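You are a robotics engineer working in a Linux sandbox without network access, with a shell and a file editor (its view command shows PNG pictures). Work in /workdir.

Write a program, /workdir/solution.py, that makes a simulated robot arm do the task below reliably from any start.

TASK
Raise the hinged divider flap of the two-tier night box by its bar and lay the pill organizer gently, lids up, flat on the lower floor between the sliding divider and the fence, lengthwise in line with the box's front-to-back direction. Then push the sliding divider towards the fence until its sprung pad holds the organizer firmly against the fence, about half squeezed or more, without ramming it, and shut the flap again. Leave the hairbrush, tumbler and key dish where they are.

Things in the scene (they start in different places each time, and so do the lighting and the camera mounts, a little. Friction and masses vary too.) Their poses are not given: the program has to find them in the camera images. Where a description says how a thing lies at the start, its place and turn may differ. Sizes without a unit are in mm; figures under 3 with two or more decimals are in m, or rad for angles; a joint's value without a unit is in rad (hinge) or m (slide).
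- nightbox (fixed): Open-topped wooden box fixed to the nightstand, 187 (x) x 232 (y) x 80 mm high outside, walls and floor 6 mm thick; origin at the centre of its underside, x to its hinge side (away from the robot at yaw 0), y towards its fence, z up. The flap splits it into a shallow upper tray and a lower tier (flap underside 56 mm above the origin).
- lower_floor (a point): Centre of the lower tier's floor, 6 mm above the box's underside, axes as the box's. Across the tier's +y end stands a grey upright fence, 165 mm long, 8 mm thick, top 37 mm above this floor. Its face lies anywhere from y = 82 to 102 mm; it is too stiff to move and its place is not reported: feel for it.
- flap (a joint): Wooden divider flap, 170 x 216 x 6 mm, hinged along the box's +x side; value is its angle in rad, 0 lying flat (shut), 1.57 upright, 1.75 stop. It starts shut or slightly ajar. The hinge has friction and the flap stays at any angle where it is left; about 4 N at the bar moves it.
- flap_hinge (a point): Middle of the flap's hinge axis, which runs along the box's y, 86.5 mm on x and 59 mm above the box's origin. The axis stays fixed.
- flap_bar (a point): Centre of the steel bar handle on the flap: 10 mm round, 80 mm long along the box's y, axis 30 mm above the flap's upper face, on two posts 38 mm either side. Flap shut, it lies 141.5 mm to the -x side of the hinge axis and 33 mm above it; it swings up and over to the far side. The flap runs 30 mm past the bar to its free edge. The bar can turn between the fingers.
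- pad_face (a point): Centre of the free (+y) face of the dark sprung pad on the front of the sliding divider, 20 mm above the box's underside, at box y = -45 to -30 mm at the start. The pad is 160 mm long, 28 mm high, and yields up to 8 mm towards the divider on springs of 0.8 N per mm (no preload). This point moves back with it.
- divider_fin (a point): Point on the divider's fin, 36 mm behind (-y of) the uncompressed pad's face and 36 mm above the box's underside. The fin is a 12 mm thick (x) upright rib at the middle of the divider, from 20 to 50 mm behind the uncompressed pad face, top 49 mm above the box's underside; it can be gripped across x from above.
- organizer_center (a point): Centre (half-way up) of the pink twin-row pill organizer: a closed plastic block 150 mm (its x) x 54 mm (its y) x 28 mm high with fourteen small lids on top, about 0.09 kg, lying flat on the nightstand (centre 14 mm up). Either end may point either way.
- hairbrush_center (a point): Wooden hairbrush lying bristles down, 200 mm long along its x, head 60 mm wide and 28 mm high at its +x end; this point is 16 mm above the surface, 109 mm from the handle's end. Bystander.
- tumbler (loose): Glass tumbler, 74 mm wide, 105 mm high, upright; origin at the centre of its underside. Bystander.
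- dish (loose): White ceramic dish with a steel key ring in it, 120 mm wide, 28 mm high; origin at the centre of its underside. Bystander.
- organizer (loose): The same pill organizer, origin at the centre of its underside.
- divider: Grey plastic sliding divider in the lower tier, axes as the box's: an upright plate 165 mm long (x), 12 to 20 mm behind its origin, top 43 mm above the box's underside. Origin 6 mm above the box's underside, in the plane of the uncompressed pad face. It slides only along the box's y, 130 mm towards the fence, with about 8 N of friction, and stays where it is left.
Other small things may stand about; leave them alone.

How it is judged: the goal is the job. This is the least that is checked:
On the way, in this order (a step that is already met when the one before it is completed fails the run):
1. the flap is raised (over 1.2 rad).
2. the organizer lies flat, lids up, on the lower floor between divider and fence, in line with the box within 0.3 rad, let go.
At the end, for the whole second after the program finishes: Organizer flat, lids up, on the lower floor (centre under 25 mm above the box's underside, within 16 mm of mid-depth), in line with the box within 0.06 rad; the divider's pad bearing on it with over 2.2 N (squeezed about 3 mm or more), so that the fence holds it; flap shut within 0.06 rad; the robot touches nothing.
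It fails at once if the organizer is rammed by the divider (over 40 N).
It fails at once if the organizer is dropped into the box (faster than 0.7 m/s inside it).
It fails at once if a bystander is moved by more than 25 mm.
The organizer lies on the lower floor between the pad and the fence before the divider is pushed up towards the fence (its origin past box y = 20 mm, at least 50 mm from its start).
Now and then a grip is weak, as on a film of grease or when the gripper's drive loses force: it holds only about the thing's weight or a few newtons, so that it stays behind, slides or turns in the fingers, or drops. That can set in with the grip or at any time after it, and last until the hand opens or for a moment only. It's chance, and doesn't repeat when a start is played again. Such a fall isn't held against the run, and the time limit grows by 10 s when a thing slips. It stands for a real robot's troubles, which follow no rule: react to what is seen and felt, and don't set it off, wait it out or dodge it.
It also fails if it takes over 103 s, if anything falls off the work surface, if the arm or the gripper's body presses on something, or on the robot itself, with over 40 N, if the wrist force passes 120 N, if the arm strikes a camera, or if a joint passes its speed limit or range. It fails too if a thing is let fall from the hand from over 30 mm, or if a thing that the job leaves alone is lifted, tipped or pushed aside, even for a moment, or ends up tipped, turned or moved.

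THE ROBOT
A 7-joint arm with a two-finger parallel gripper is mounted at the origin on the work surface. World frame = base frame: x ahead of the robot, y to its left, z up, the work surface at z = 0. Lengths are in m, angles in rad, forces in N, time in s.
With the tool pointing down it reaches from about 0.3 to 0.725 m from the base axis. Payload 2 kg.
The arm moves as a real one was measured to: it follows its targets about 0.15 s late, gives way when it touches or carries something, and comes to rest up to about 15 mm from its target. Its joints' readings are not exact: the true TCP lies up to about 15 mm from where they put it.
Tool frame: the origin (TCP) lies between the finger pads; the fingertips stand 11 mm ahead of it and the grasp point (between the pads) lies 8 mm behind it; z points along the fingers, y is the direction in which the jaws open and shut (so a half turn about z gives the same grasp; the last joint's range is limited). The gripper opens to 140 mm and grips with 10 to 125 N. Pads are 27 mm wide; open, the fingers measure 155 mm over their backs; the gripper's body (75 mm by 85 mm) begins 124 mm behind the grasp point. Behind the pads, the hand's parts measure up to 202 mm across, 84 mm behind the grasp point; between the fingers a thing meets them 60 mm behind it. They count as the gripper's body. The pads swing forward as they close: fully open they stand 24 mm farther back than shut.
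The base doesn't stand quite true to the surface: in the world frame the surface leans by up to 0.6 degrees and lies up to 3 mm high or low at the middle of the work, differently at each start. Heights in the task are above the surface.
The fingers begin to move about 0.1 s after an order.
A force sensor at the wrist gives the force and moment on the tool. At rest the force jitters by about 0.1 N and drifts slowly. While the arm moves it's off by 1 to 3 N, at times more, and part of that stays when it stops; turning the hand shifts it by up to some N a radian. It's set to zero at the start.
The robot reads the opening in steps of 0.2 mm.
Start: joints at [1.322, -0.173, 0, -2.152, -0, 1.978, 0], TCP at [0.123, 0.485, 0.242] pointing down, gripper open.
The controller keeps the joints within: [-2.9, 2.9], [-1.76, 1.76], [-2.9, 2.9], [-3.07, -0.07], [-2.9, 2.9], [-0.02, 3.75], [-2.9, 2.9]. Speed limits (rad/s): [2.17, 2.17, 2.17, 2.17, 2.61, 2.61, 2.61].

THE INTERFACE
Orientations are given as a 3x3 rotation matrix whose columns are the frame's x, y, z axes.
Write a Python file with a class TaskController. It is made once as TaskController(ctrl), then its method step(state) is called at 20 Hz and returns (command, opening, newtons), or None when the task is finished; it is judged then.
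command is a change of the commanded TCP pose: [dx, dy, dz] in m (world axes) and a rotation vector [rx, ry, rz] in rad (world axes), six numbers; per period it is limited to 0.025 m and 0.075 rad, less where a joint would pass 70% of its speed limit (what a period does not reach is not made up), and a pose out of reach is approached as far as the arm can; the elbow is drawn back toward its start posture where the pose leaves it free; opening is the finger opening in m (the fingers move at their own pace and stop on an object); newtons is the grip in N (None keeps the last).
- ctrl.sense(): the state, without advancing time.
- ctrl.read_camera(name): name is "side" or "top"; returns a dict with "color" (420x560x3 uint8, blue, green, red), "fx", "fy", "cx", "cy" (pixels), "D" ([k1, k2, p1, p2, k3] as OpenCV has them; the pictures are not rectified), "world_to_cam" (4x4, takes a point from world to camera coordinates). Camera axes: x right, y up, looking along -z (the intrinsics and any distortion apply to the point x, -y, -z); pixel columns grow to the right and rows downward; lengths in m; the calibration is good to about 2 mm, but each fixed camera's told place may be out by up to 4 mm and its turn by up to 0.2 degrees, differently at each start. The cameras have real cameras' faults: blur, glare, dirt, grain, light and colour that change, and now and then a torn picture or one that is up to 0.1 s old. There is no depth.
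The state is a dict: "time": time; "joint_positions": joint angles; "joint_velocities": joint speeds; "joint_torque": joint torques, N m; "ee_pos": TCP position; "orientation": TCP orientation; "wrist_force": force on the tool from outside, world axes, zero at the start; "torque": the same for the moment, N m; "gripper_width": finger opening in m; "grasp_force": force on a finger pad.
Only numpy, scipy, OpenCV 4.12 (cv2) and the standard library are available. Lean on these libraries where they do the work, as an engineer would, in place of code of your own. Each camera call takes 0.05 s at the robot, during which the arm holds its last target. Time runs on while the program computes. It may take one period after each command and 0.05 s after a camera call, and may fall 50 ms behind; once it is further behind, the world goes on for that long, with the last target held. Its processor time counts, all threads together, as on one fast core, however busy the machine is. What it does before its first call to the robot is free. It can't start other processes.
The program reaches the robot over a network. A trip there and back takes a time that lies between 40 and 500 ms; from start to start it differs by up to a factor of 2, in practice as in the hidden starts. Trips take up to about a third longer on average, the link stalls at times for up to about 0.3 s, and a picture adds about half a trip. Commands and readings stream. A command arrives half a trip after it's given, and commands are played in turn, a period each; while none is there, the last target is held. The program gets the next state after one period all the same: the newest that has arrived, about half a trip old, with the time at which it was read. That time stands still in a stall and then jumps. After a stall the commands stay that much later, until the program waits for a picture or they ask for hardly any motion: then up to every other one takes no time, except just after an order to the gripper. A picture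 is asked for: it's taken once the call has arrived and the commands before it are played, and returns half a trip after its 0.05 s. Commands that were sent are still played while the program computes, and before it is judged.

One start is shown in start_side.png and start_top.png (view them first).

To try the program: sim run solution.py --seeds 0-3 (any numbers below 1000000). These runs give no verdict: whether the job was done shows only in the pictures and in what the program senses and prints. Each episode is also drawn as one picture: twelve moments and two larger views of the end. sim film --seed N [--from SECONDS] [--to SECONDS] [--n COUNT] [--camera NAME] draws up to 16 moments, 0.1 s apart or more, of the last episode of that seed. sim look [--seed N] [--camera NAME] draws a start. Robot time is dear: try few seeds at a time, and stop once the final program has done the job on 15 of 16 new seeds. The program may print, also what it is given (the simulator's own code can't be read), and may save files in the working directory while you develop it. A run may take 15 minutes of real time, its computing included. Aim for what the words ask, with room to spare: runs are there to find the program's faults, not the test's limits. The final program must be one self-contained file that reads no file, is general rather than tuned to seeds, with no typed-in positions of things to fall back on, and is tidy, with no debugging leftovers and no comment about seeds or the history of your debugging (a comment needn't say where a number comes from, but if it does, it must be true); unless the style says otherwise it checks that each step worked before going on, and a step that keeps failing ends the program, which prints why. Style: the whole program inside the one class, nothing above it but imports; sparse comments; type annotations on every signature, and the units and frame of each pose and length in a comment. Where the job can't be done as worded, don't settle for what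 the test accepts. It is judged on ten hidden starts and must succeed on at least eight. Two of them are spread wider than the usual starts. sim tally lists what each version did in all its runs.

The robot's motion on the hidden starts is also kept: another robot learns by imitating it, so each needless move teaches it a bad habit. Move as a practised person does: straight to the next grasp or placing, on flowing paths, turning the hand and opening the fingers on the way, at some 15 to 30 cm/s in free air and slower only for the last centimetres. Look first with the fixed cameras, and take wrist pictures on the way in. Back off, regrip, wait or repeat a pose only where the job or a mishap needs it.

View /workdir/start_side.png

View /workdir/start_top.png

```bash
cd /workdir; ls -la; sim --help; sim run --help; sim look --help; sim film --help; nproc; python3 -V; python3 -c "import matplotlib, scipy; print(scipy.__version__)"
```

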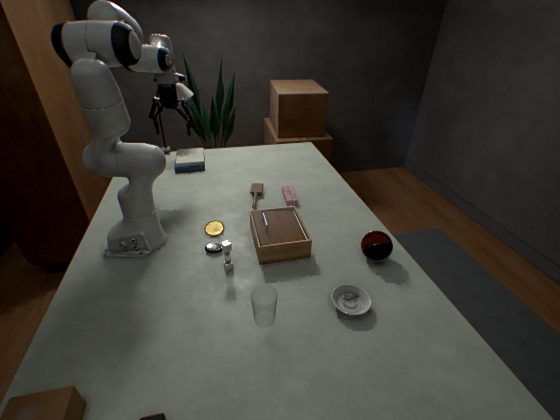

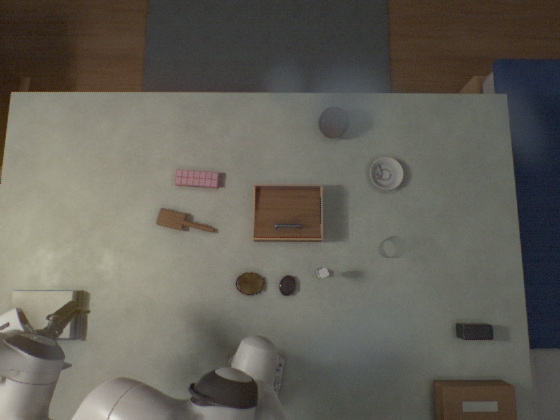

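```text
total 572
drwxr-xr-x  3 agent agent   4096 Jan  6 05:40 .
drwxr-xr-x 23 root  root    4096 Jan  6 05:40 ..
drwxr-xr-x  2 agent agent   4096 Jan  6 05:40 pics
-rw-r--r--  1 agent agent 258692 Jan  1  1970 start_side.png
-rw-r--r--  1 agent agent 308157 Jan  1  1970 start_top.png
usage: sim [-h] {run,look,film,tally} ...

positional arguments:
  {run,look,film,tally}

options:
  -h, --help            show this help message and exit
usage: sim run [-h] [--seeds SEEDS] [--film] program

positional arguments:
  program

options:
  -h, --help     show this help message and exit
  --seeds SEEDS
  --film
usage: sim look [-h] [--seed SEED] [--camera CAMERA]

options:
  -h, --help       show this help message and exit
  --seed SEED
  --camera CAMERA
usage: sim film [-h] [--seed SEED] [--from START] [--to STOP] [--n N]
                [--camera CAMERA]

options:
  -h, --help       show this help message and exit
  --seed SEED
  --from START
  --to STOP
  --n N
  --camera CAMERA
4
Python 3.13.15
Traceback (most recent call last):
  File "<string>", line 1, in <module>
    import matplotlib, scipy; print(scipy.__version__)
    ^^^^^^^^^^^^^^^^^^^^^^^^
ModuleNotFoundError: No module named 'matplotlib'
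```

```bash
cd /workdir; python3 -c "import cv2, scipy, numpy; print(scipy.__version__, numpy.__version__)"; time sim look --seed 1; sim look --seed 2 --camera top; ls -la pics; sim tally
```

```text
1.16.1 2.3.5
picture: /workdir/pics/look_1.png
picture: /workdir/pics/look_2.png
total 584
drwxr-xr-x 2 agent agent   4096 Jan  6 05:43 .
drwxr-xr-x 3 agent agent   4096 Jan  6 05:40 ..
-rw-r--r-- 1 agent agent 256348 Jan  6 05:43 look_1.png
-rw-r--r-- 1 agent agent 330491 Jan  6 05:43 look_2.png
no runs yet

real	0m2.736s
user	0m0.023s
sys	0m0.004s
```

```bash
cd /workdir; for s in 0 1 2 3 4 5 6 7 8 9 10 11; do sim look --seed $s --camera top >/dev/null; cp pics/look_$s.png pics/top_$s.png;  sim look --seed $s --camera side >/dev/null; cp pics/look_$s.png pics/side_$s.png; done
python3 -c "
import cv2,numpy as np
for c in ['top','side']:
    im=[cv2.imread(f'pics/{c}_{s}.png') for s in range(12)]
    print(im[0].shape)
    cv2.imwrite(f'pics/m_{c}.png',np.vstack([np.hstack(im[i:i+3]) for i in range(0,12,3)]))
"; sim tally
```

View /workdir/pics/m_top.png

View /workdir/pics/m_side.png

```text
no runs yet
cp: cannot stat 'pics/look_0.png': No such file or directory
cp: cannot stat 'pics/look_0.png': No such file or directory
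[ WARN:0@0.009] global loadsave.cpp:275 findDecoder imread_('pics/top_0.png'): can't open/read file: check file path/integrity
Traceback (most recent call last):
  File "<string>", line 5, in <module>
    print(im[0].shape)
          ^^^^^^^^^^^
AttributeError: 'NoneType' object has no attribute 'shape'
```

```text
The path /workdir/pics/m_top.png does not exist. Please provide a valid path.
```

```text
The path /workdir/pics/m_side.png does not exist. Please provide a valid path.
```

```bash
cd /workdir; ls pics; for c in top side; do sim look --seed 12 --camera $c; cp pics/look_12.png pics/${c}_12.png; done
python3 -c "
import cv2,numpy as np
for c in ['top','side']:
    im=[cv2.imread(f'pics/{c}_{s}.png') for s in range(1,13)]
    print(im[0].shape)
    cv2.imwrite(f'pics/m_{c}.png',np.vstack([np.hstack(im[i:i+3]) for i in range(0,12,3)]))
"
```

```text
look_1.png
look_10.png
look_11.png
look_12.png
look_13.png
look_14.png
look_15.png
look_16.png
look_17.png
look_18.png
look_19.png
look_2.png
look_20.png
look_21.png
look_22.png
look_23.png
look_24.png
look_25.png
look_26.png
look_3.png
look_4.png
look_5.png
look_6.png
look_7.png
look_8.png
look_9.png
side_1.png
side_10.png
side_11.png
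side_2.png
side_3.png
side_4.png
side_5.png
side_6.png
side_7.png
side_8.png
side_9.png
top_1.png
top_10.png
top_11.png
top_2.png
top_3.png
top_4.png
top_5.png
top_6.png
top_7.png
top_8.png
top_9.png
picture: /workdir/pics/look_27.png
picture: /workdir/pics/look_28.png
(420, 560, 3)
(420, 560, 3)
```

```bash
cd /workdir; rm pics/top_* pics/side_*; python3 -c "
import cv2,numpy as np
for k,c in enumerate(['top','side']):
    im=[cv2.imread(f'pics/look_{3+2*s+k}.png') for s in range(12)]
    cv2.imwrite(f'pics/m_{c}.png',np.vstack([np.hstack(im[i:i+3]) for i in range(0,12,3)]))
"
```

View /workdir/pics/m_top.png

View /workdir/pics/m_side.png

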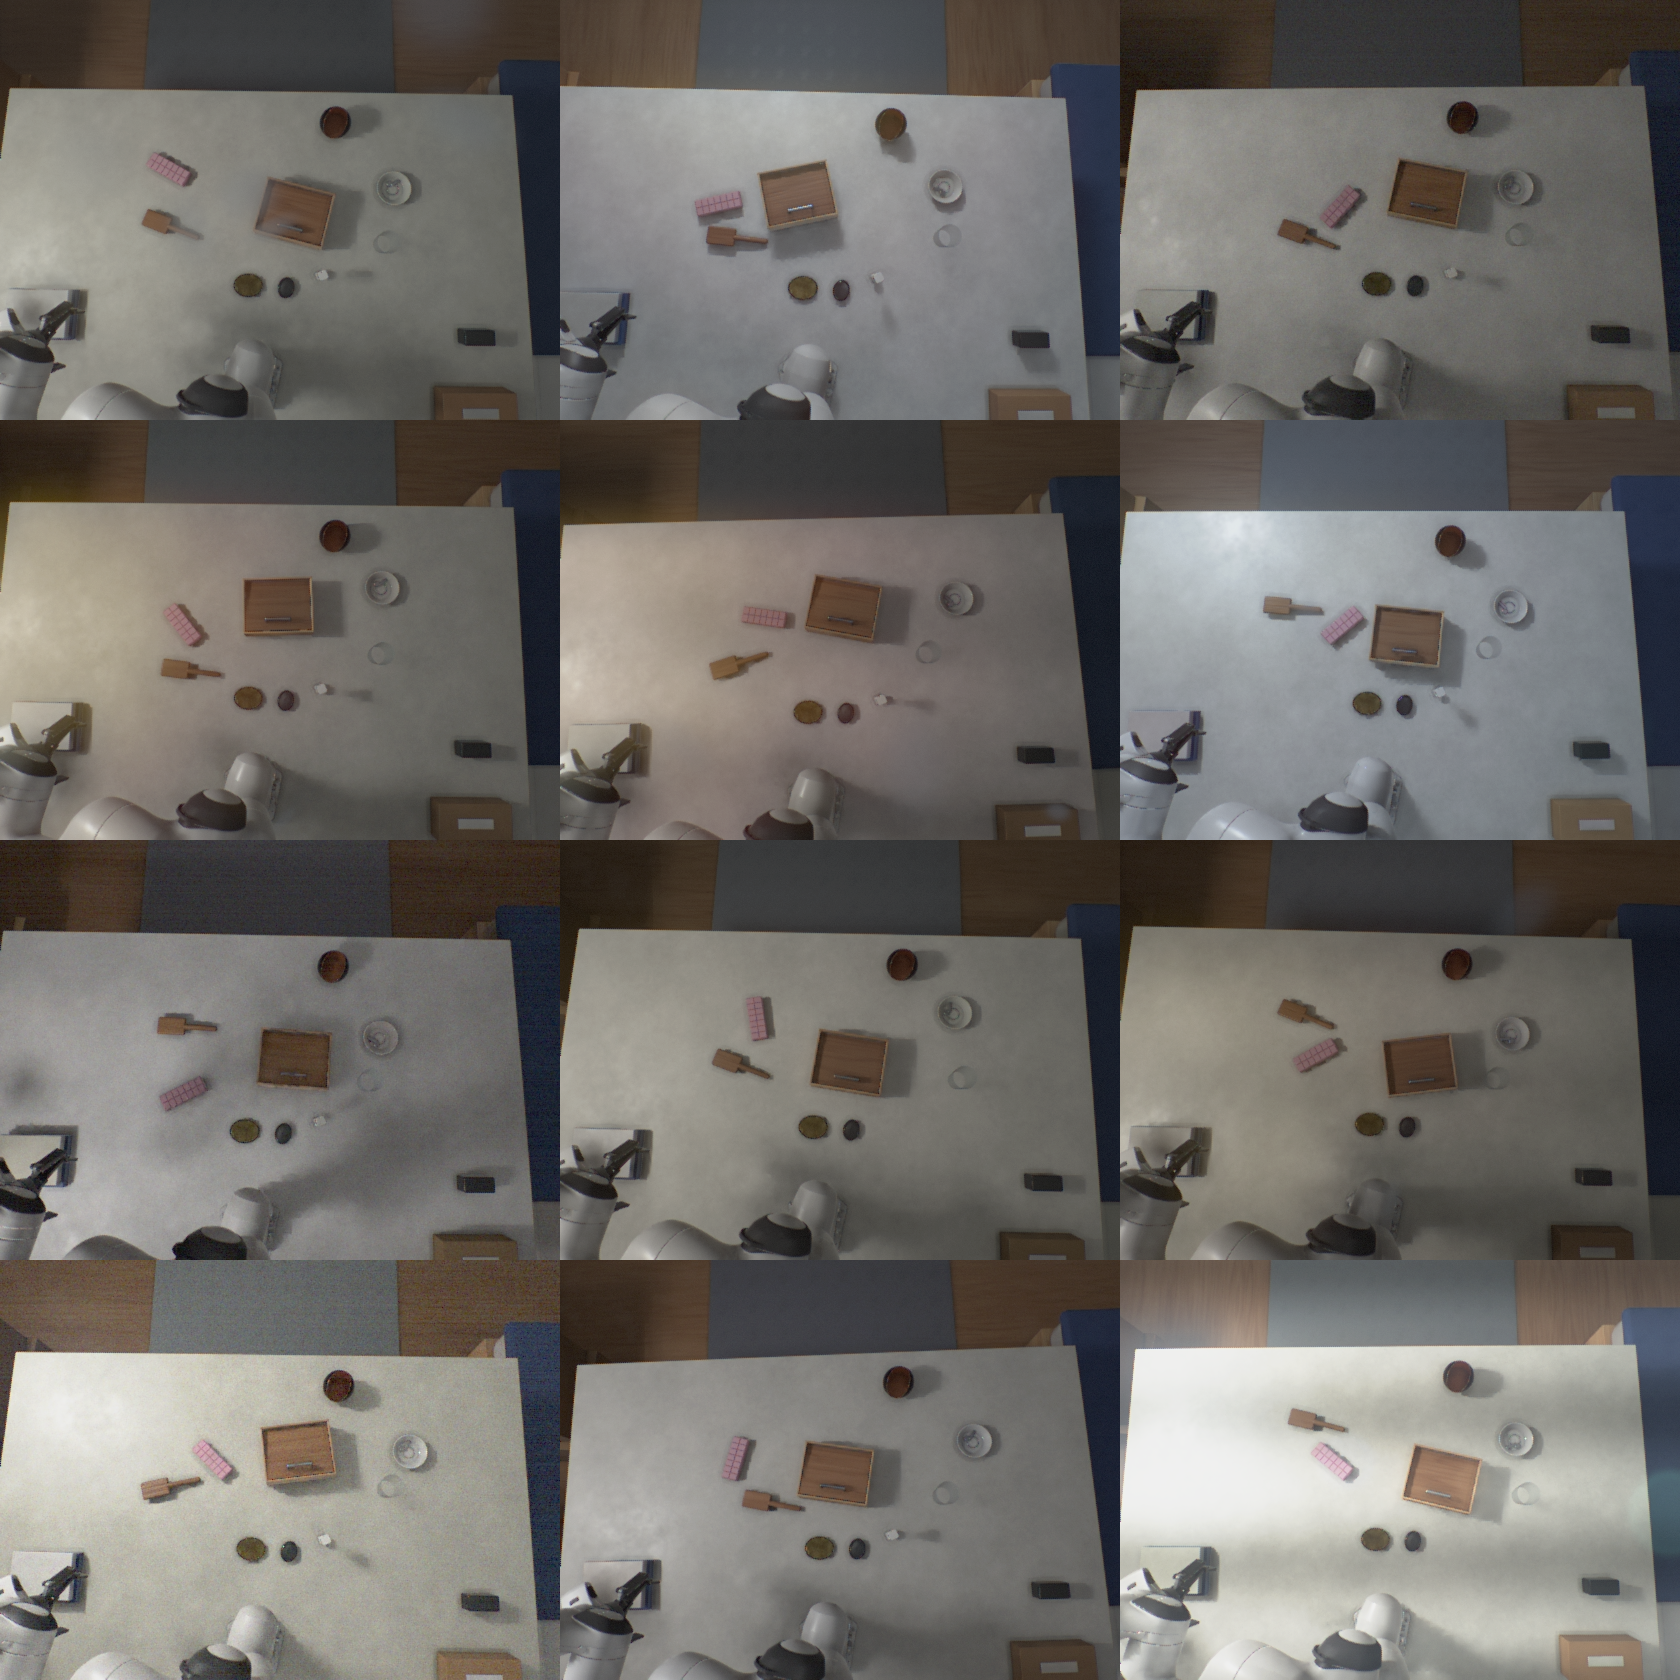

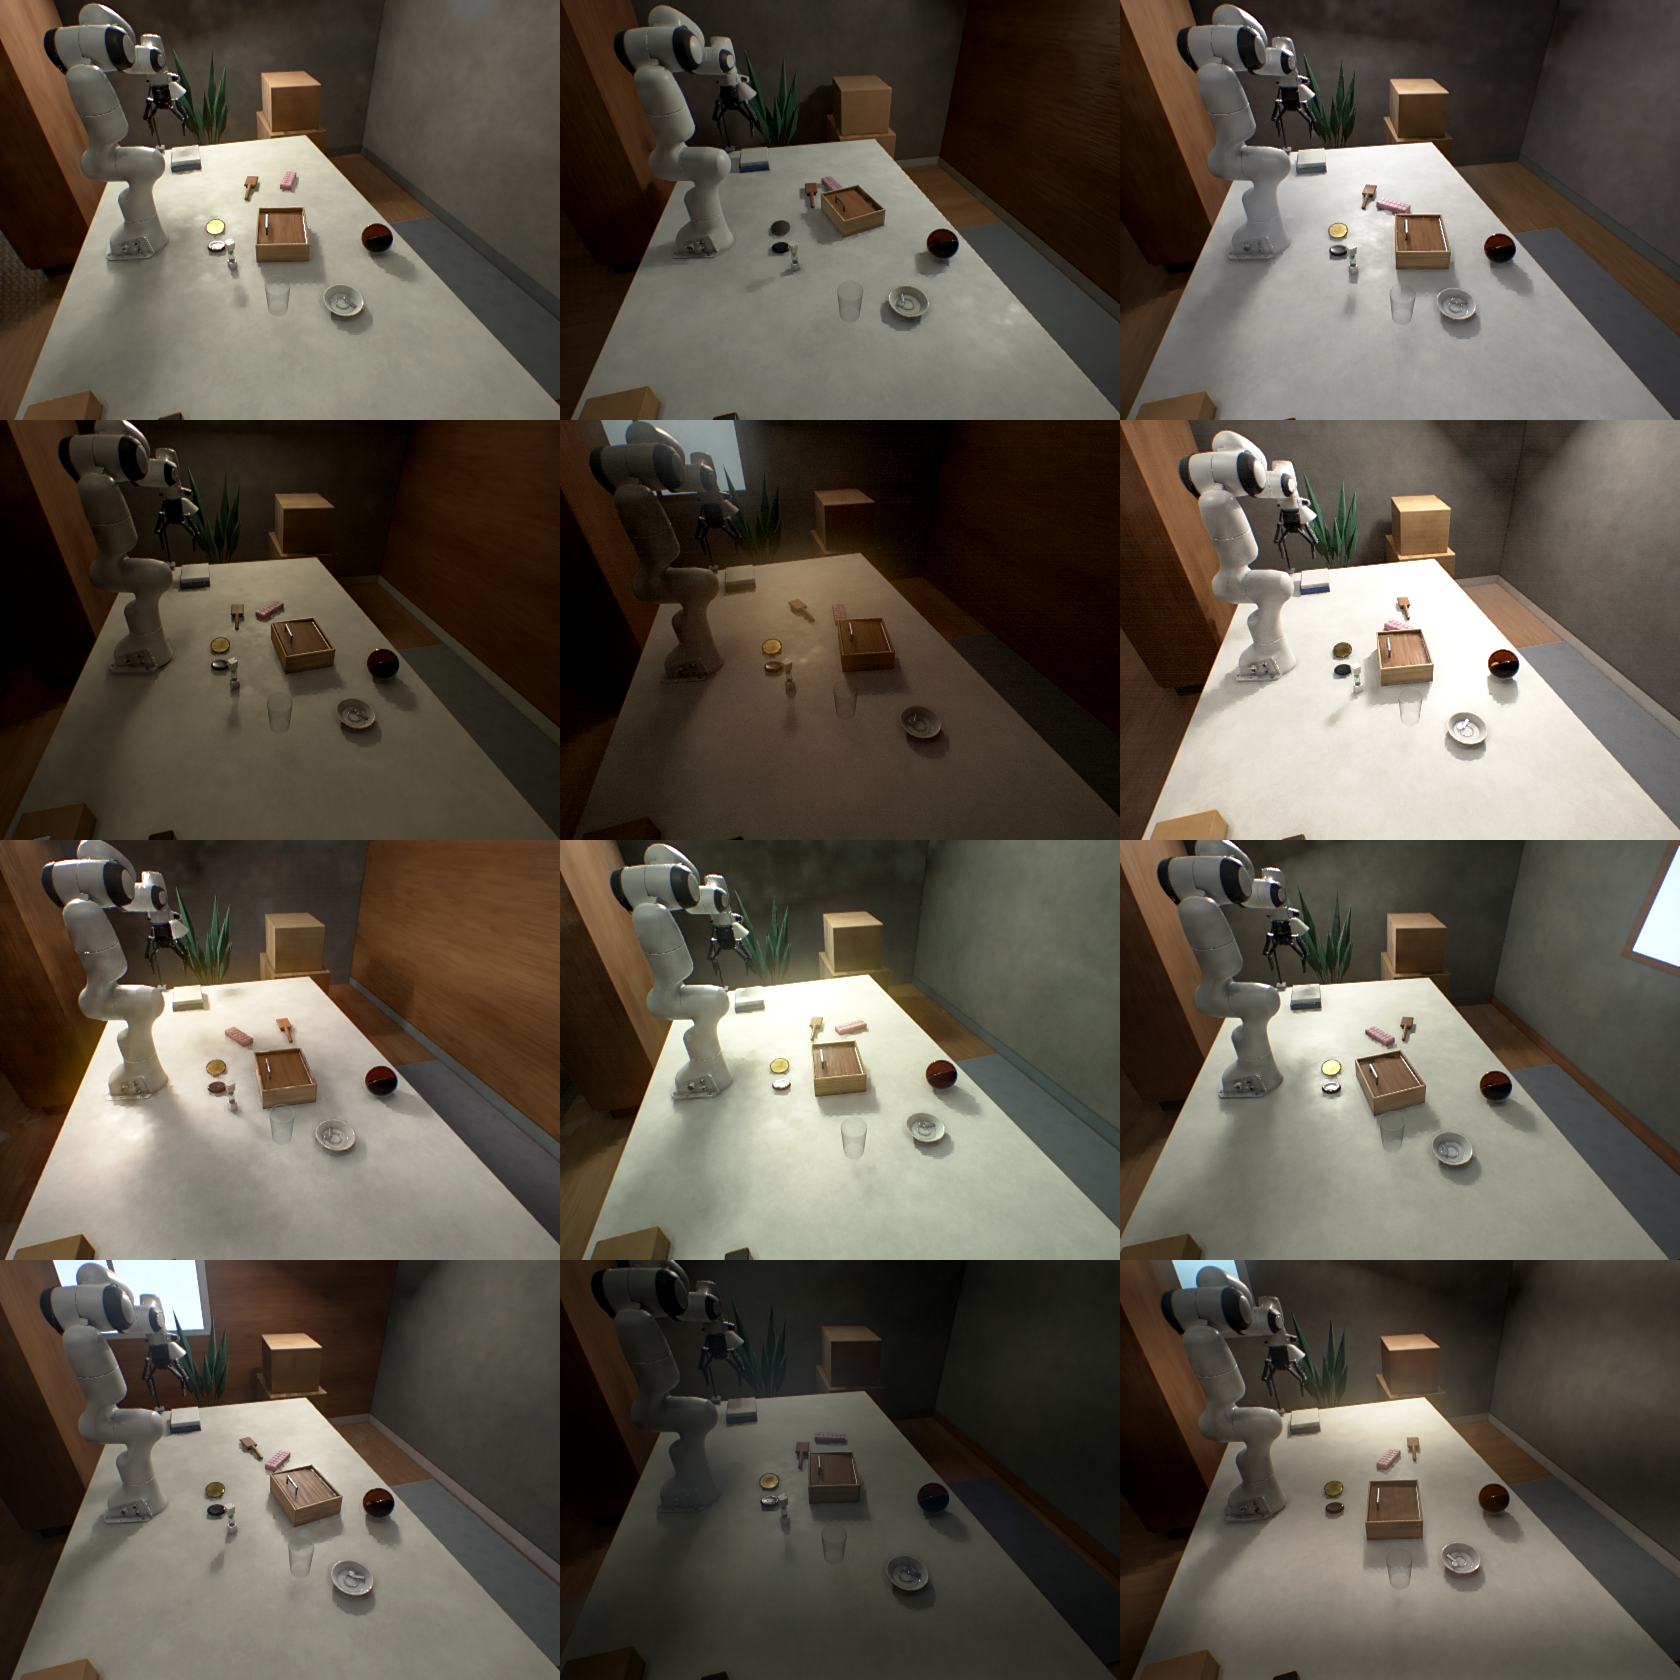

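```bash
cd /workdir; mkdir -p data; cat > probe0.py <<'E'
import numpy as np, pickle, time, os
class TaskController:
    def __init__(s, ctrl):
        s.c=ctrl
    def step(s, st):
        d={'st':st}; ts=[st['time']]
        for n in ['top','side','top','side']:
            d.setdefault(n,[]).append(s.c.read_camera(n)); ts.append(s.c.sense()['time'])
        print(ts)
        k=len([f for f in os.listdir('data') if f.startswith('cap')])
        pickle.dump(d,open(f'data/cap_{int(abs(d["top"][0]["world_to_cam"][0,3])*1e7)}.pkl','wb'))
        np.set_printoptions(precision=4,suppress=True)
        print(st)
        for n in ['top','side']:
            c=d[n][0]; print({k:v for k,v in c.items() if k!='color'}, np.linalg.inv(c['world_to_cam'])[:3,3])
        return None
E
time sim run probe0.py --seeds 0-2; ls data pics; sim tally
```

```bash
cd /workdir; python3 -c "
import cv2,numpy as np
a=cv2.imread('pics/look_14.png');b=cv2.imread('pics/look_13.png')
z=lambda i:cv2.resize(i,None,fx=6,fy=6,interpolation=cv2.INTER_CUBIC)
cv2.imwrite('pics/z.png',np.vstack([np.hstack([z(a[30:150,110:250]),z(a[160:280,220:360])]),np.hstack([z(b[270:390,0:140]),z(b[160:280,195:335])])]))"
```

View /workdir/pics/z.png

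```text
seed 0: ran (2.17 s)
  peaks (forces smoothed over 0.04 s; joint_speed as a share of its limit): {'wrist_N': 0.04, 'joint_speed': 0.0}
  printed:
    [0.0, 0.15, 0.375, 0.5917, 0.8083]
    {'time': 0.0, 'joint_positions': array([ 1.322 , -0.1691,  0.0001, -2.1509, -0.    ,  1.9785,  0.    ]), 'joint_velocities': array([-0.0007,  0.0001, -0.0006, -0.0003,  0.    ,  0.0009,  0.0001]), 'joint_torque': array([ -0.0605, -26.5984,  -0.2575,  24.348 ,   0.6592,   2.6135,
            -0.0439]), 'ee_pos': array([0.1231, 0.4846, 0.2404]), 'orientation': array([[ 0.2462,  0.9692, -0.0008],
           [ 0.9692, -0.2462, -0.0032],
           [-0.0033,  0.    , -1.    ]]), 'wrist_force': array([0., 0., 0.]), 'torque': array([-0.0034, -0.0022, -0.005 ]), 'grasp_force': 0.0, 'gripper_width': 0.139978}
    {'fx': 404.2675, 'fy': 404.39000000000004, 'cx': 282.69666666666666, 'cy': 211.36083333333335, 'D': array([ 0.0059, -0.0444, -0.0001, -0.0001,  0.03  ]), 'world_to_cam': array([[ 0.0124, -0.9999, -0.0048, -0.0962],
           [ 0.9878,  0.0115,  0.1556, -0.4979],
           [-0.1555, -0.0066,  0.9878, -1.3273],
           [ 0.    ,  0.    ,  0.    ,  1.    ]])} [ 0.2865 -0.0992  1.3882]
    {'fx': 305.86500000000007, 'fy': 305.86500000000007, 'cx': 279.6633333333333, 'cy': 215.78833333333333, 'D': array([0., 0., 0., 0., 0.]), 'world_to_cam': array([[ 0.9656, -0.2599, -0.0125, -0.5004],
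           [ 0.1591,  0.5517,  0.8187, -0.1026],
           [-0.2058, -0.7925,  0.5741, -1.1812],
           [ 0.    ,  0.    ,  0.    ,  1.    ]])} [ 0.2563 -1.0096  0.7559]
seed 1: ran (2.38 s)
  peaks (forces smoothed over 0.04 s; joint_speed as a share of its limit): {'wrist_N': 0.05, 'joint_speed': 0.0}
  printed:
    [0.0, 0.1917, 0.4583, 0.7333, 1.0]
    {'time': 0.0, 'joint_positions': array([ 1.322 , -0.1691,  0.0001, -2.1509,  0.    ,  1.9785, -0.    ]), 'joint_velocities': array([-0.0005, -0.    ,  0.0006,  0.0007,  0.0004,  0.0001,  0.0003]), 'joint_torque': array([ -0.2439, -26.3604,  -0.4668,  24.406 ,   0.6641,   2.6378,
            -0.0426]), 'ee_pos': array([0.1231, 0.4846, 0.2404]), 'orientation': array([[ 0.2461,  0.9692, -0.0008],
           [ 0.9692, -0.2461, -0.0032],
           [-0.0033,  0.    , -1.    ]]), 'wrist_force': array([0., 0., 0.]), 'torque': array([ 0.005 , -0.0114,  0.0034]), 'grasp_force': 0.0, 'gripper_width': 0.139978}
    {'fx': 404.2675, 'fy': 404.39000000000004, 'cx': 282.69666666666666, 'cy': 211.36083333333335, 'D': array([ 0.0059, -0.0444, -0.0001, -0.0001,  0.03  ]), 'world_to_cam': array([[ 0.0143, -0.9996,  0.0248, -0.109 ],
           [ 0.9883,  0.0179,  0.1515, -0.5023],
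           [-0.1519,  0.0223,  0.9881, -1.3072],
           [ 0.    ,  0.    ,  0.    ,  1.    ]])} [ 0.2995 -0.0708  1.3705]
    {'fx': 305.86500000000007, 'fy': 305.86500000000007, 'cx': 279.6633333333333, 'cy': 215.78833333333333, 'D': array([0., 0., 0., 0., 0.]), 'world_to_cam': array([[ 0.975 , -0.2219, -0.0138, -0.4849],
           [ 0.1377,  0.5539,  0.8211, -0.1013],
           [-0.1745, -0.8025,  0.5706, -1.191 ],
           [ 0.    ,  0.    ,  0.    ,  1.    ]])} [ 0.2789 -1.0073  0.756 ]
seed 2: ran (2.13 s)
  peaks (forces smoothed over 0.04 s; joint_speed as a share of its limit): {'wrist_N': 0.05, 'joint_speed': 0.0}
  printed:
    [0.0, 0.2333, 0.4083, 0.5833, 0.7833]
    {'time': 0.0, 'joint_positions': array([ 1.322 , -0.1691,  0.0001, -2.1509, -0.    ,  1.9785,  0.    ]), 'joint_velocities': array([ 0.0004,  0.0005,  0.0003, -0.    ,  0.0003, -0.0004, -0.0001]), 'joint_torque': array([ -0.0164, -26.6488,  -0.2176,  24.3375,   0.6636,   2.6097,
            -0.0567]), 'ee_pos': array([0.1231, 0.4846, 0.2404]), 'orientation': array([[ 0.2462,  0.9692, -0.0008],
           [ 0.9692, -0.2462, -0.0032],
           [-0.0033,  0.    , -1.    ]]), 'wrist_force': array([0., 0., 0.]), 'torque': array([ 0.0013,  0.0065, -0.0036]), 'grasp_force': 0.0, 'gripper_width': 0.139978}
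    {'fx': 404.2675, 'fy': 404.39000000000004, 'cx': 282.69666666666666, 'cy': 211.36083333333335, 'D': array([ 0.0059, -0.0444, -0.0001, -0.0001,  0.03  ]), 'world_to_cam': array([[ 0.0027, -0.9994, -0.0334, -0.0638],
           [ 0.9878, -0.0026,  0.1558, -0.4916],
           [-0.1558, -0.0335,  0.9872, -1.3092],
           [ 0.    ,  0.    ,  0.    ,  1.    ]])} [ 0.2818 -0.1088  1.3669]
    {'fx': 305.86500000000007, 'fy': 305.86500000000007, 'cx': 279.6633333333333, 'cy': 215.78833333333333, 'D': array([0., 0., 0., 0., 0.]), 'world_to_cam': array([[ 0.9723, -0.2327,  0.0213, -0.4982],
           [ 0.1124,  0.5457,  0.8304, -0.1077],
           [-0.2048, -0.8051,  0.5567, -1.1752],
           [ 0.    ,  0.    ,  0.    ,  1.    ]])} [ 0.2557 -1.0033  0.7543]
3 run
data:
cap_1090379.pkl
cap_637565.pkl
cap_961729.pkl

pics:
look_1.png
look_10.png
look_11.png
look_12.png
look_13.png
look_14.png
look_15.png
look_16.png
look_17.png
look_18.png
look_19.png
look_2.png
look_20.png
look_21.png
look_22.png
look_23.png
look_24.png
look_25.png
look_26.png
look_27.png
look_28.png
look_3.png
look_4.png
look_5.png
look_6.png
look_7.png
look_8.png
look_9.png
m_side.png
m_top.png
version 1, probe0.py: 3 runs, on seeds 0-2; peak wrist force 0 N, highest fall 0 mm, largest shift of a thing to be left alone 0 mm
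The program as it stands hasn't run.

real	0m4.624s
user	0m0.033s
sys	0m0.005s
```

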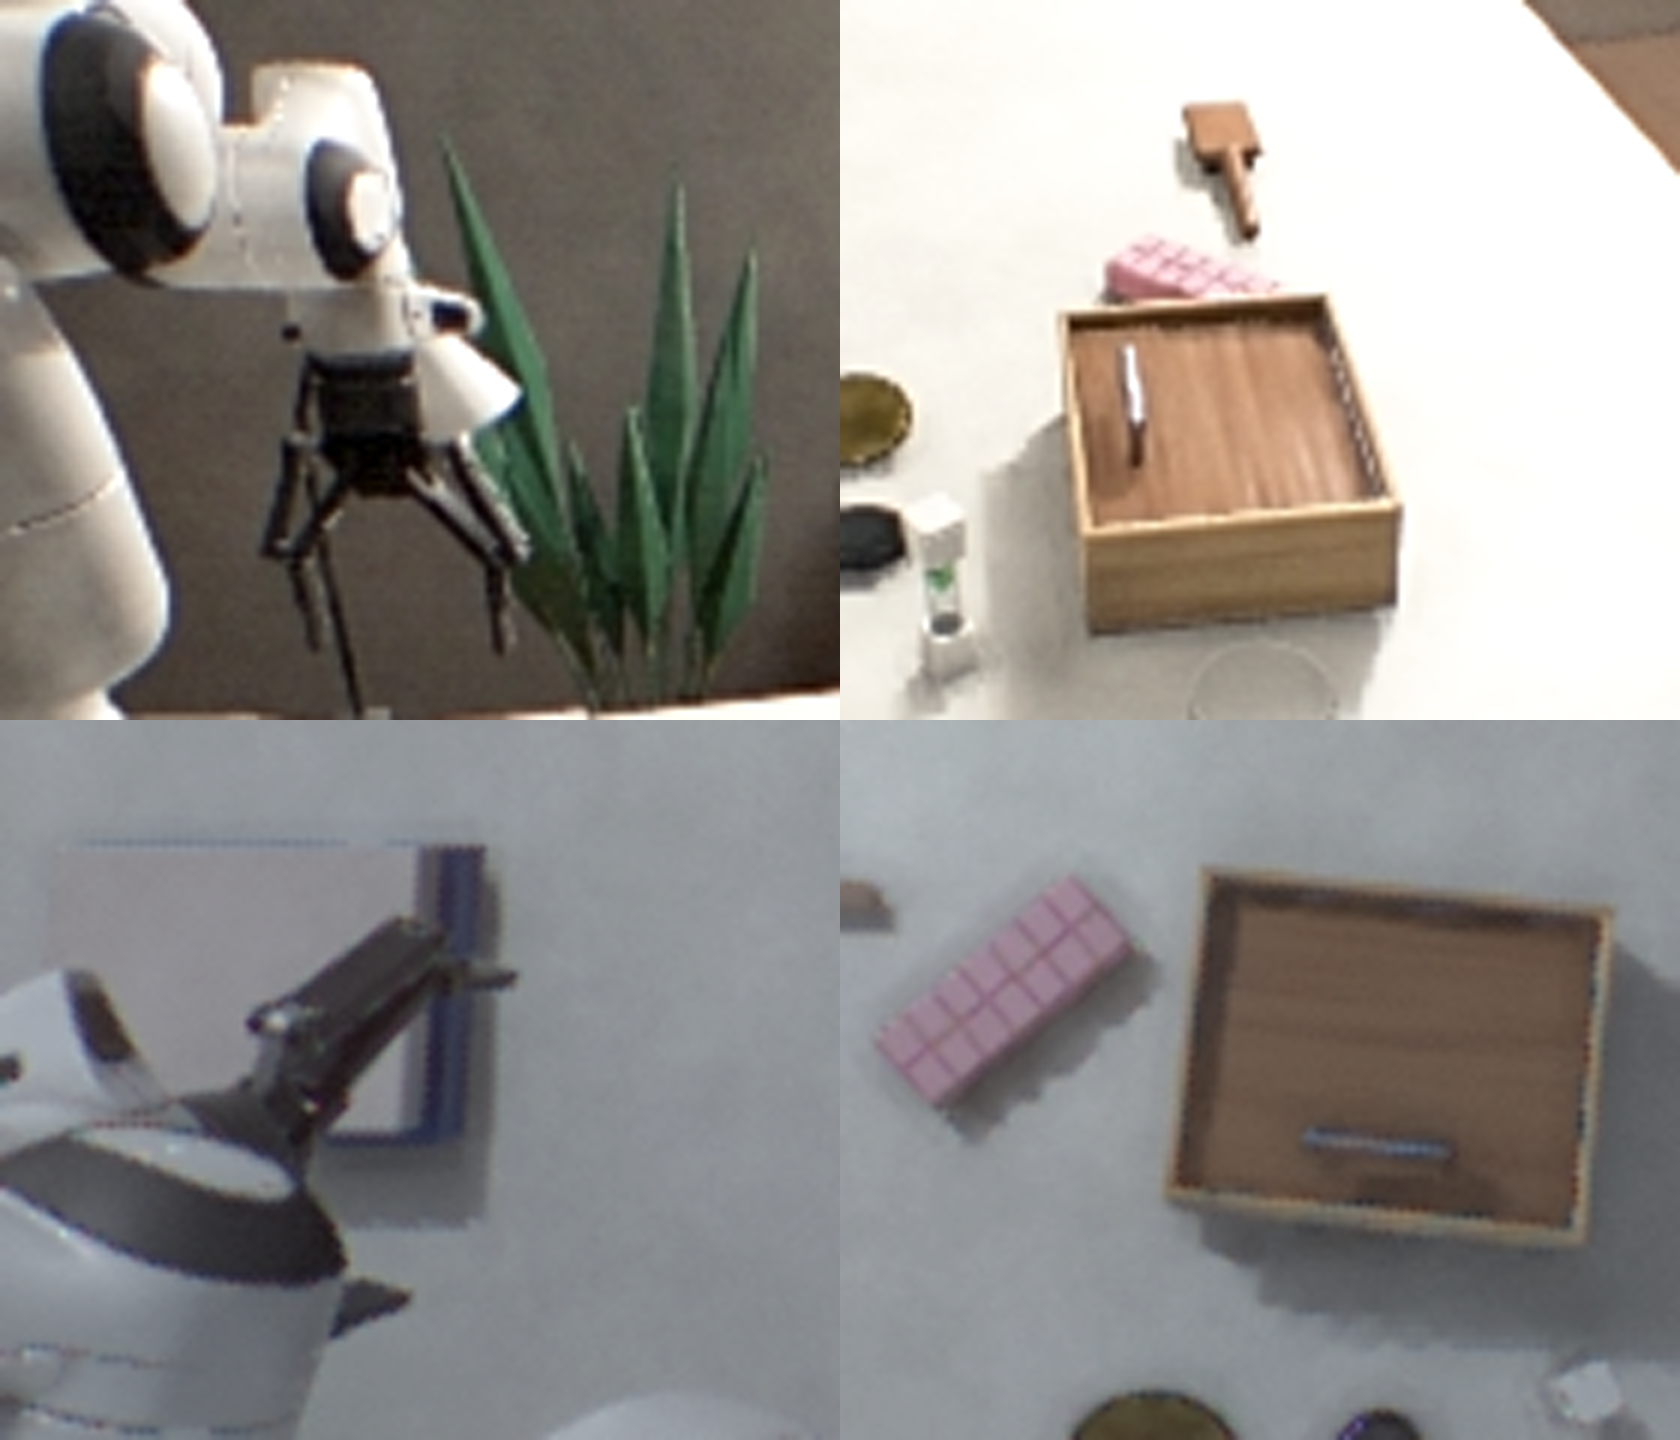

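```bash
cd /workdir; cat > vis.py <<'E'
import cv2, numpy as np, time
from scipy import ndimage, optimize
def rz(a):
    c,s=np.cos(a),np.sin(a); return np.array([[c,-s,0],[s,c,0],[0,0,1.]])
def project(cam,P):
    T=cam['world_to_cam']; q=P@T[:3,:3].T+T[:3,3]
    x,y=-q[...,0]/q[...,2],q[...,1]/q[...,2]
    k1,k2,p1,p2,k3=cam['D']; r=x*x+y*y; g=1+r*(k1+r*(k2+r*k3))
    return np.stack([cam['fx']*(x*g+2*p1*x*y+p2*(r+2*x*x))+cam['cx'],cam['fy']*(y*g+p1*(r+2*y*y)+2*p2*x*y)+cam['cy']],-1)
def sample(img,uv):
    return cv2.remap(img,uv.astype(np.float32),None,cv2.INTER_LINEAR,borderMode=cv2.BORDER_REPLICATE)
def tints(cam):
    im=np.log(cv2.GaussianBlur(cam['color'].astype(np.float32),(0,0),0.8)+8)
    ch=np.dstack([im[...,2]-im[...,1],im[...,1]-im[...,0]])
    small=ndimage.median_filter(ch[4::10,4::10],size=(15,15,1))
    ch-=cv2.resize(small,ch.shape[1::-1])
    red,yel=ch[...,0],ch[...,1]
    wood=np.clip(np.minimum(red/0.12,yel/0.10),0,1)
    pink=np.clip(np.minimum(red-0.04,red-2.5*yel-0.06)/0.14,0,1)
    return wood,pink
def search(cam,m,size,z,yaws,cell=0.004):
    xs,ys=np.arange(0.2,0.85,cell),np.arange(-0.55,0.6,cell)
    G=np.stack(np.broadcast_arrays(xs[:,None],ys[None],z),-1)
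    plan=sample(m,project(cam,G))
    n=int(np.hypot(*size)/2/cell)+6; o=np.arange(-n,n+1)*cell
    best=(-1,)
    for a in yaws:
        u=o[:,None]*np.cos(a)+o*np.sin(a); v=-o[:,None]*np.sin(a)+o*np.cos(a)
        d=np.maximum(abs(u)-size[0]/2,abs(v)-size[1]/2)
        ins=np.clip(0.5-d/cell,0,1); ring=(1-ins)*(d<0.014)
        r=cv2.filter2D(plan,-1,(ins/ins.sum()-ring/ring.sum()).astype(np.float32))
        _,s,_,(j,i)=cv2.minMaxLoc(r)
        best=max(best,(s,xs[i],ys[j],a))
    return best[0],np.array(best[1:])
def block_edges(cam,pose,size,rim=0):
    eye=rz(pose[2]).T@(np.linalg.inv(cam['world_to_cam'])[:3,3]-[*pose[:2],0])
    sg=np.array([[1,1],[-1,1],[-1,-1],[1,-1]]); c=sg*np.array(size[:2])/2; h=size[2]
    seen=[(eye[:2]-c[i])@(sg[i]+sg[(i+1)%4])>0.1 for i in range(4)]
    E=[]
    for i in range(4):
        j=(i+1)%4
        E.append([[*c[i],h],[*c[j],h]])
        if rim: E.append([[*(c[i]-rim*sg[i]),h],[*(c[j]-rim*sg[j]),h]])
        if seen[i]: E.append([[*c[i],0],[*c[j],0]])
        if seen[i] or seen[i-1]: E.append([[*c[i],0],[*c[i],h]])
    return np.array(E)
def edge_score(cam,img,E):
    t=np.linspace(0.04,0.96,32)[None,:,None]
    uv=project(cam,E[:,:1]*(1-t)+E[:,1:]*t)
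    d=uv[:,-1]-uv[:,0]; L=np.linalg.norm(d,axis=1); n=(d[:,::-1]*[1,-1]/L[:,None])[:,None]
    g=sample(img,(uv+0.6*n)*3+1)-sample(img,(uv-0.6*n)*3+1)
    g=np.linalg.norm(g.reshape(len(E),4,8,3).mean(2),axis=2)
    return (np.sqrt(g+0.02).mean(1)*L).sum()/L.sum()
def edge_img(cam):
    im=np.log(cam['color'].astype(np.float32)+8)
    m=im.mean(2,keepdims=True)
    return cv2.resize(cv2.GaussianBlur(m+2.5*(im-m),(0,0),0.5),None,fx=3,fy=3,interpolation=cv2.INTER_CUBIC)
def place(E,p): return E@rz(p[2]).T+[p[0],p[1],0]
def refine(cam,pose,size,rim=0,span=0.004):
    E=block_edges(cam,pose,size,rim); img=edge_img(cam)
    f=lambda p:-edge_score(cam,img,place(E,p))
    o=np.arange(-span,span+1e-6,0.004)
    p=min((pose+[a,b,0] for a in o for b in o),key=f)
    r=optimize.minimize(f,p,method='Nelder-Mead',options=dict(initial_simplex=p+np.vstack([np.zeros(3),np.diag([.002,.002,.02])]),xatol=2e-4,fatol=1e-3))
    return r.x,-r.fun,E
BOX=(.187,.232,.08); ORG=(.15,.054,.028)
def draw(cam,Es,c,R=60,k=7):
    u,v=project(cam,np.array(c)).astype(int)
    im=cv2.resize(cv2.getRectSubPix(cam['color'],(2*R+1,2*R+1),(float(u),float(v))),None,fx=k,fy=k,interpolation=cv2.INTER_CUBIC)
    im=np.clip(im*(200/np.percentile(im,90)),0,255).astype(np.uint8)
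    for E in Es:
        for e in E:
            a,b=(((project(cam,e)-[u-R,v-R]+.5)*k-.5)*16).astype(int)
            cv2.line(im,tuple(a),tuple(b),(0,255,0),1,cv2.LINE_AA,4)
    return im
if __name__=='__main__':
    import pickle,glob
    np.set_printoptions(precision=4,suppress=True)
    rows=[]
    for f in sorted(glob.glob('data/cap*')):
        d=pickle.load(open(f,'rb'))
        for k in range(2):
            t0=time.process_time()
            top,side=d['top'][k],d['side'][k]
            w,p=tints(top)
            s,b=search(top,w,BOX[:2],.075,np.arange(-.8,.81,.05))
            s2,o=search(top,p,ORG[:2],.024,np.arange(-1.6,1.6,.08))
            b1,e1,E1=refine(top,b,BOX,.006); b2,e2,E2=refine(side,b1,BOX,.006,.016)
            o1,e3,E3=refine(top,o,ORG)
            print(f'{s:.2f}',b,b1,b2,f'{s2:.2f}',o,o1,round(time.process_time()-t0,2))
        rows.append(np.hstack([draw(top,[place(E1,b1)],[*b1[:2],.04],45),draw(side,[place(E2,b2)],[*b1[:2],.04],45),draw(top,[place(E3,o1)],[*o1[:2],.02],45)]))
    cv2.imwrite('pics/z.png',np.vstack(rows))
    for s in range(12):
        top=dict(top,color=cv2.imread(f'pics/look_{3+2*s}.png')); w,p=tints(top)
        print(s,search(top,w,BOX[:2],.075,np.arange(-.8,.81,.05)),search(top,p,ORG[:2],.024,np.arange(-1.6,1.6,.08)))
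E
python3 vis.py
```

View /workdir/pics/z.png

```text
0.74 [0.556 0.05  0.25 ] [0.5565 0.0494 0.2245] [0.5533 0.0372 0.2178] 0.78 [ 0.524  0.318 -1.36 ] [ 0.5292  0.3193 -1.3256] 0.35
0.74 [0.556 0.05  0.25 ] [0.5564 0.0494 0.2247] [0.5534 0.0373 0.2189] 0.78 [ 0.524  0.318 -1.36 ] [ 0.529   0.3192 -1.3243] 0.29
0.69 [ 0.548 -0.142 -0.2  ] [ 0.5508 -0.1423 -0.2024] [ 0.5511 -0.1459 -0.1971] 0.76 [ 0.512  0.15  -0.72 ] [ 0.5141  0.1528 -0.711 ] 0.3
0.66 [ 0.548 -0.142 -0.2  ] [ 0.5508 -0.1424 -0.2036] [ 0.5511 -0.146  -0.1975] 0.77 [ 0.512  0.15  -0.72 ] [ 0.5139  0.1529 -0.7183] 0.3
0.61 [ 0.496 -0.146 -0.4  ] [ 0.4979 -0.128  -0.2411] [ 0.4901 -0.1332 -0.2409] 0.70 [0.648 0.31  1.04 ] [0.6475 0.3123 1.0674] 0.31
0.61 [ 0.488 -0.15  -0.3  ] [ 0.4864 -0.1476 -0.2386] [ 0.4913 -0.1293 -0.2451] 0.70 [0.648 0.31  1.04 ] [0.6475 0.3123 1.0676] 0.31
0 (0.6086286306381226, array([ 0.496, -0.146, -0.4  ])) (0.6993873715400696, array([0.648, 0.31 , 1.04 ]))
1 (0.6605721116065979, array([0.552, 0.062, 0.2  ])) (0.7178160548210144, array([ 0.52 ,  0.338, -1.36 ]))
2 (0.5637069344520569, array([ 0.56, -0.17, -0.2 ])) (0.7344799041748047, array([ 0.516,  0.126, -0.72 ]))
3 (0.674241840839386, array([ 0.576, -0.074,  0.05 ])) (0.7686777114868164, array([0.524, 0.254, 0.72 ]))
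4 (0.6971909999847412, array([ 0.572, -0.09 , -0.2  ])) (0.7975609302520752, array([0.548, 0.178, 1.44 ]))
5 (0.7608552575111389, array([ 0.48 , -0.102, -0.1  ])) (0.7954841256141663, array([ 0.52 ,  0.118, -0.88 ]))
6 (0.7050817012786865, array([ 0.472, -0.126, -0.05 ])) (0.8178735375404358, array([ 0.356,  0.242, -1.12 ]))
7 (0.6822967529296875, array([ 0.46 , -0.114, -0.15 ])) (0.7865938544273376, array([0.616, 0.21 , 0.16 ]))
8 (0.7883970737457275, array([ 0.452, -0.146,  0.15 ])) (0.8152785301208496, array([ 0.484,  0.206, -1.04 ]))
9 (0.6995861530303955, array([ 0.56 , -0.138,  0.1  ])) (0.8299061059951782, array([0.54, 0.15, 0.8 ]))
10 (0.7077944874763489, array([ 0.488, -0.066, -0.15 ])) (0.7826518416404724, array([ 0.544,  0.278, -0.24 ]))
11 (0.7226252555847168, array([ 0.472, -0.218, -0.2  ])) (0.6856113076210022, array([0.536, 0.154, 0.88 ]))
```

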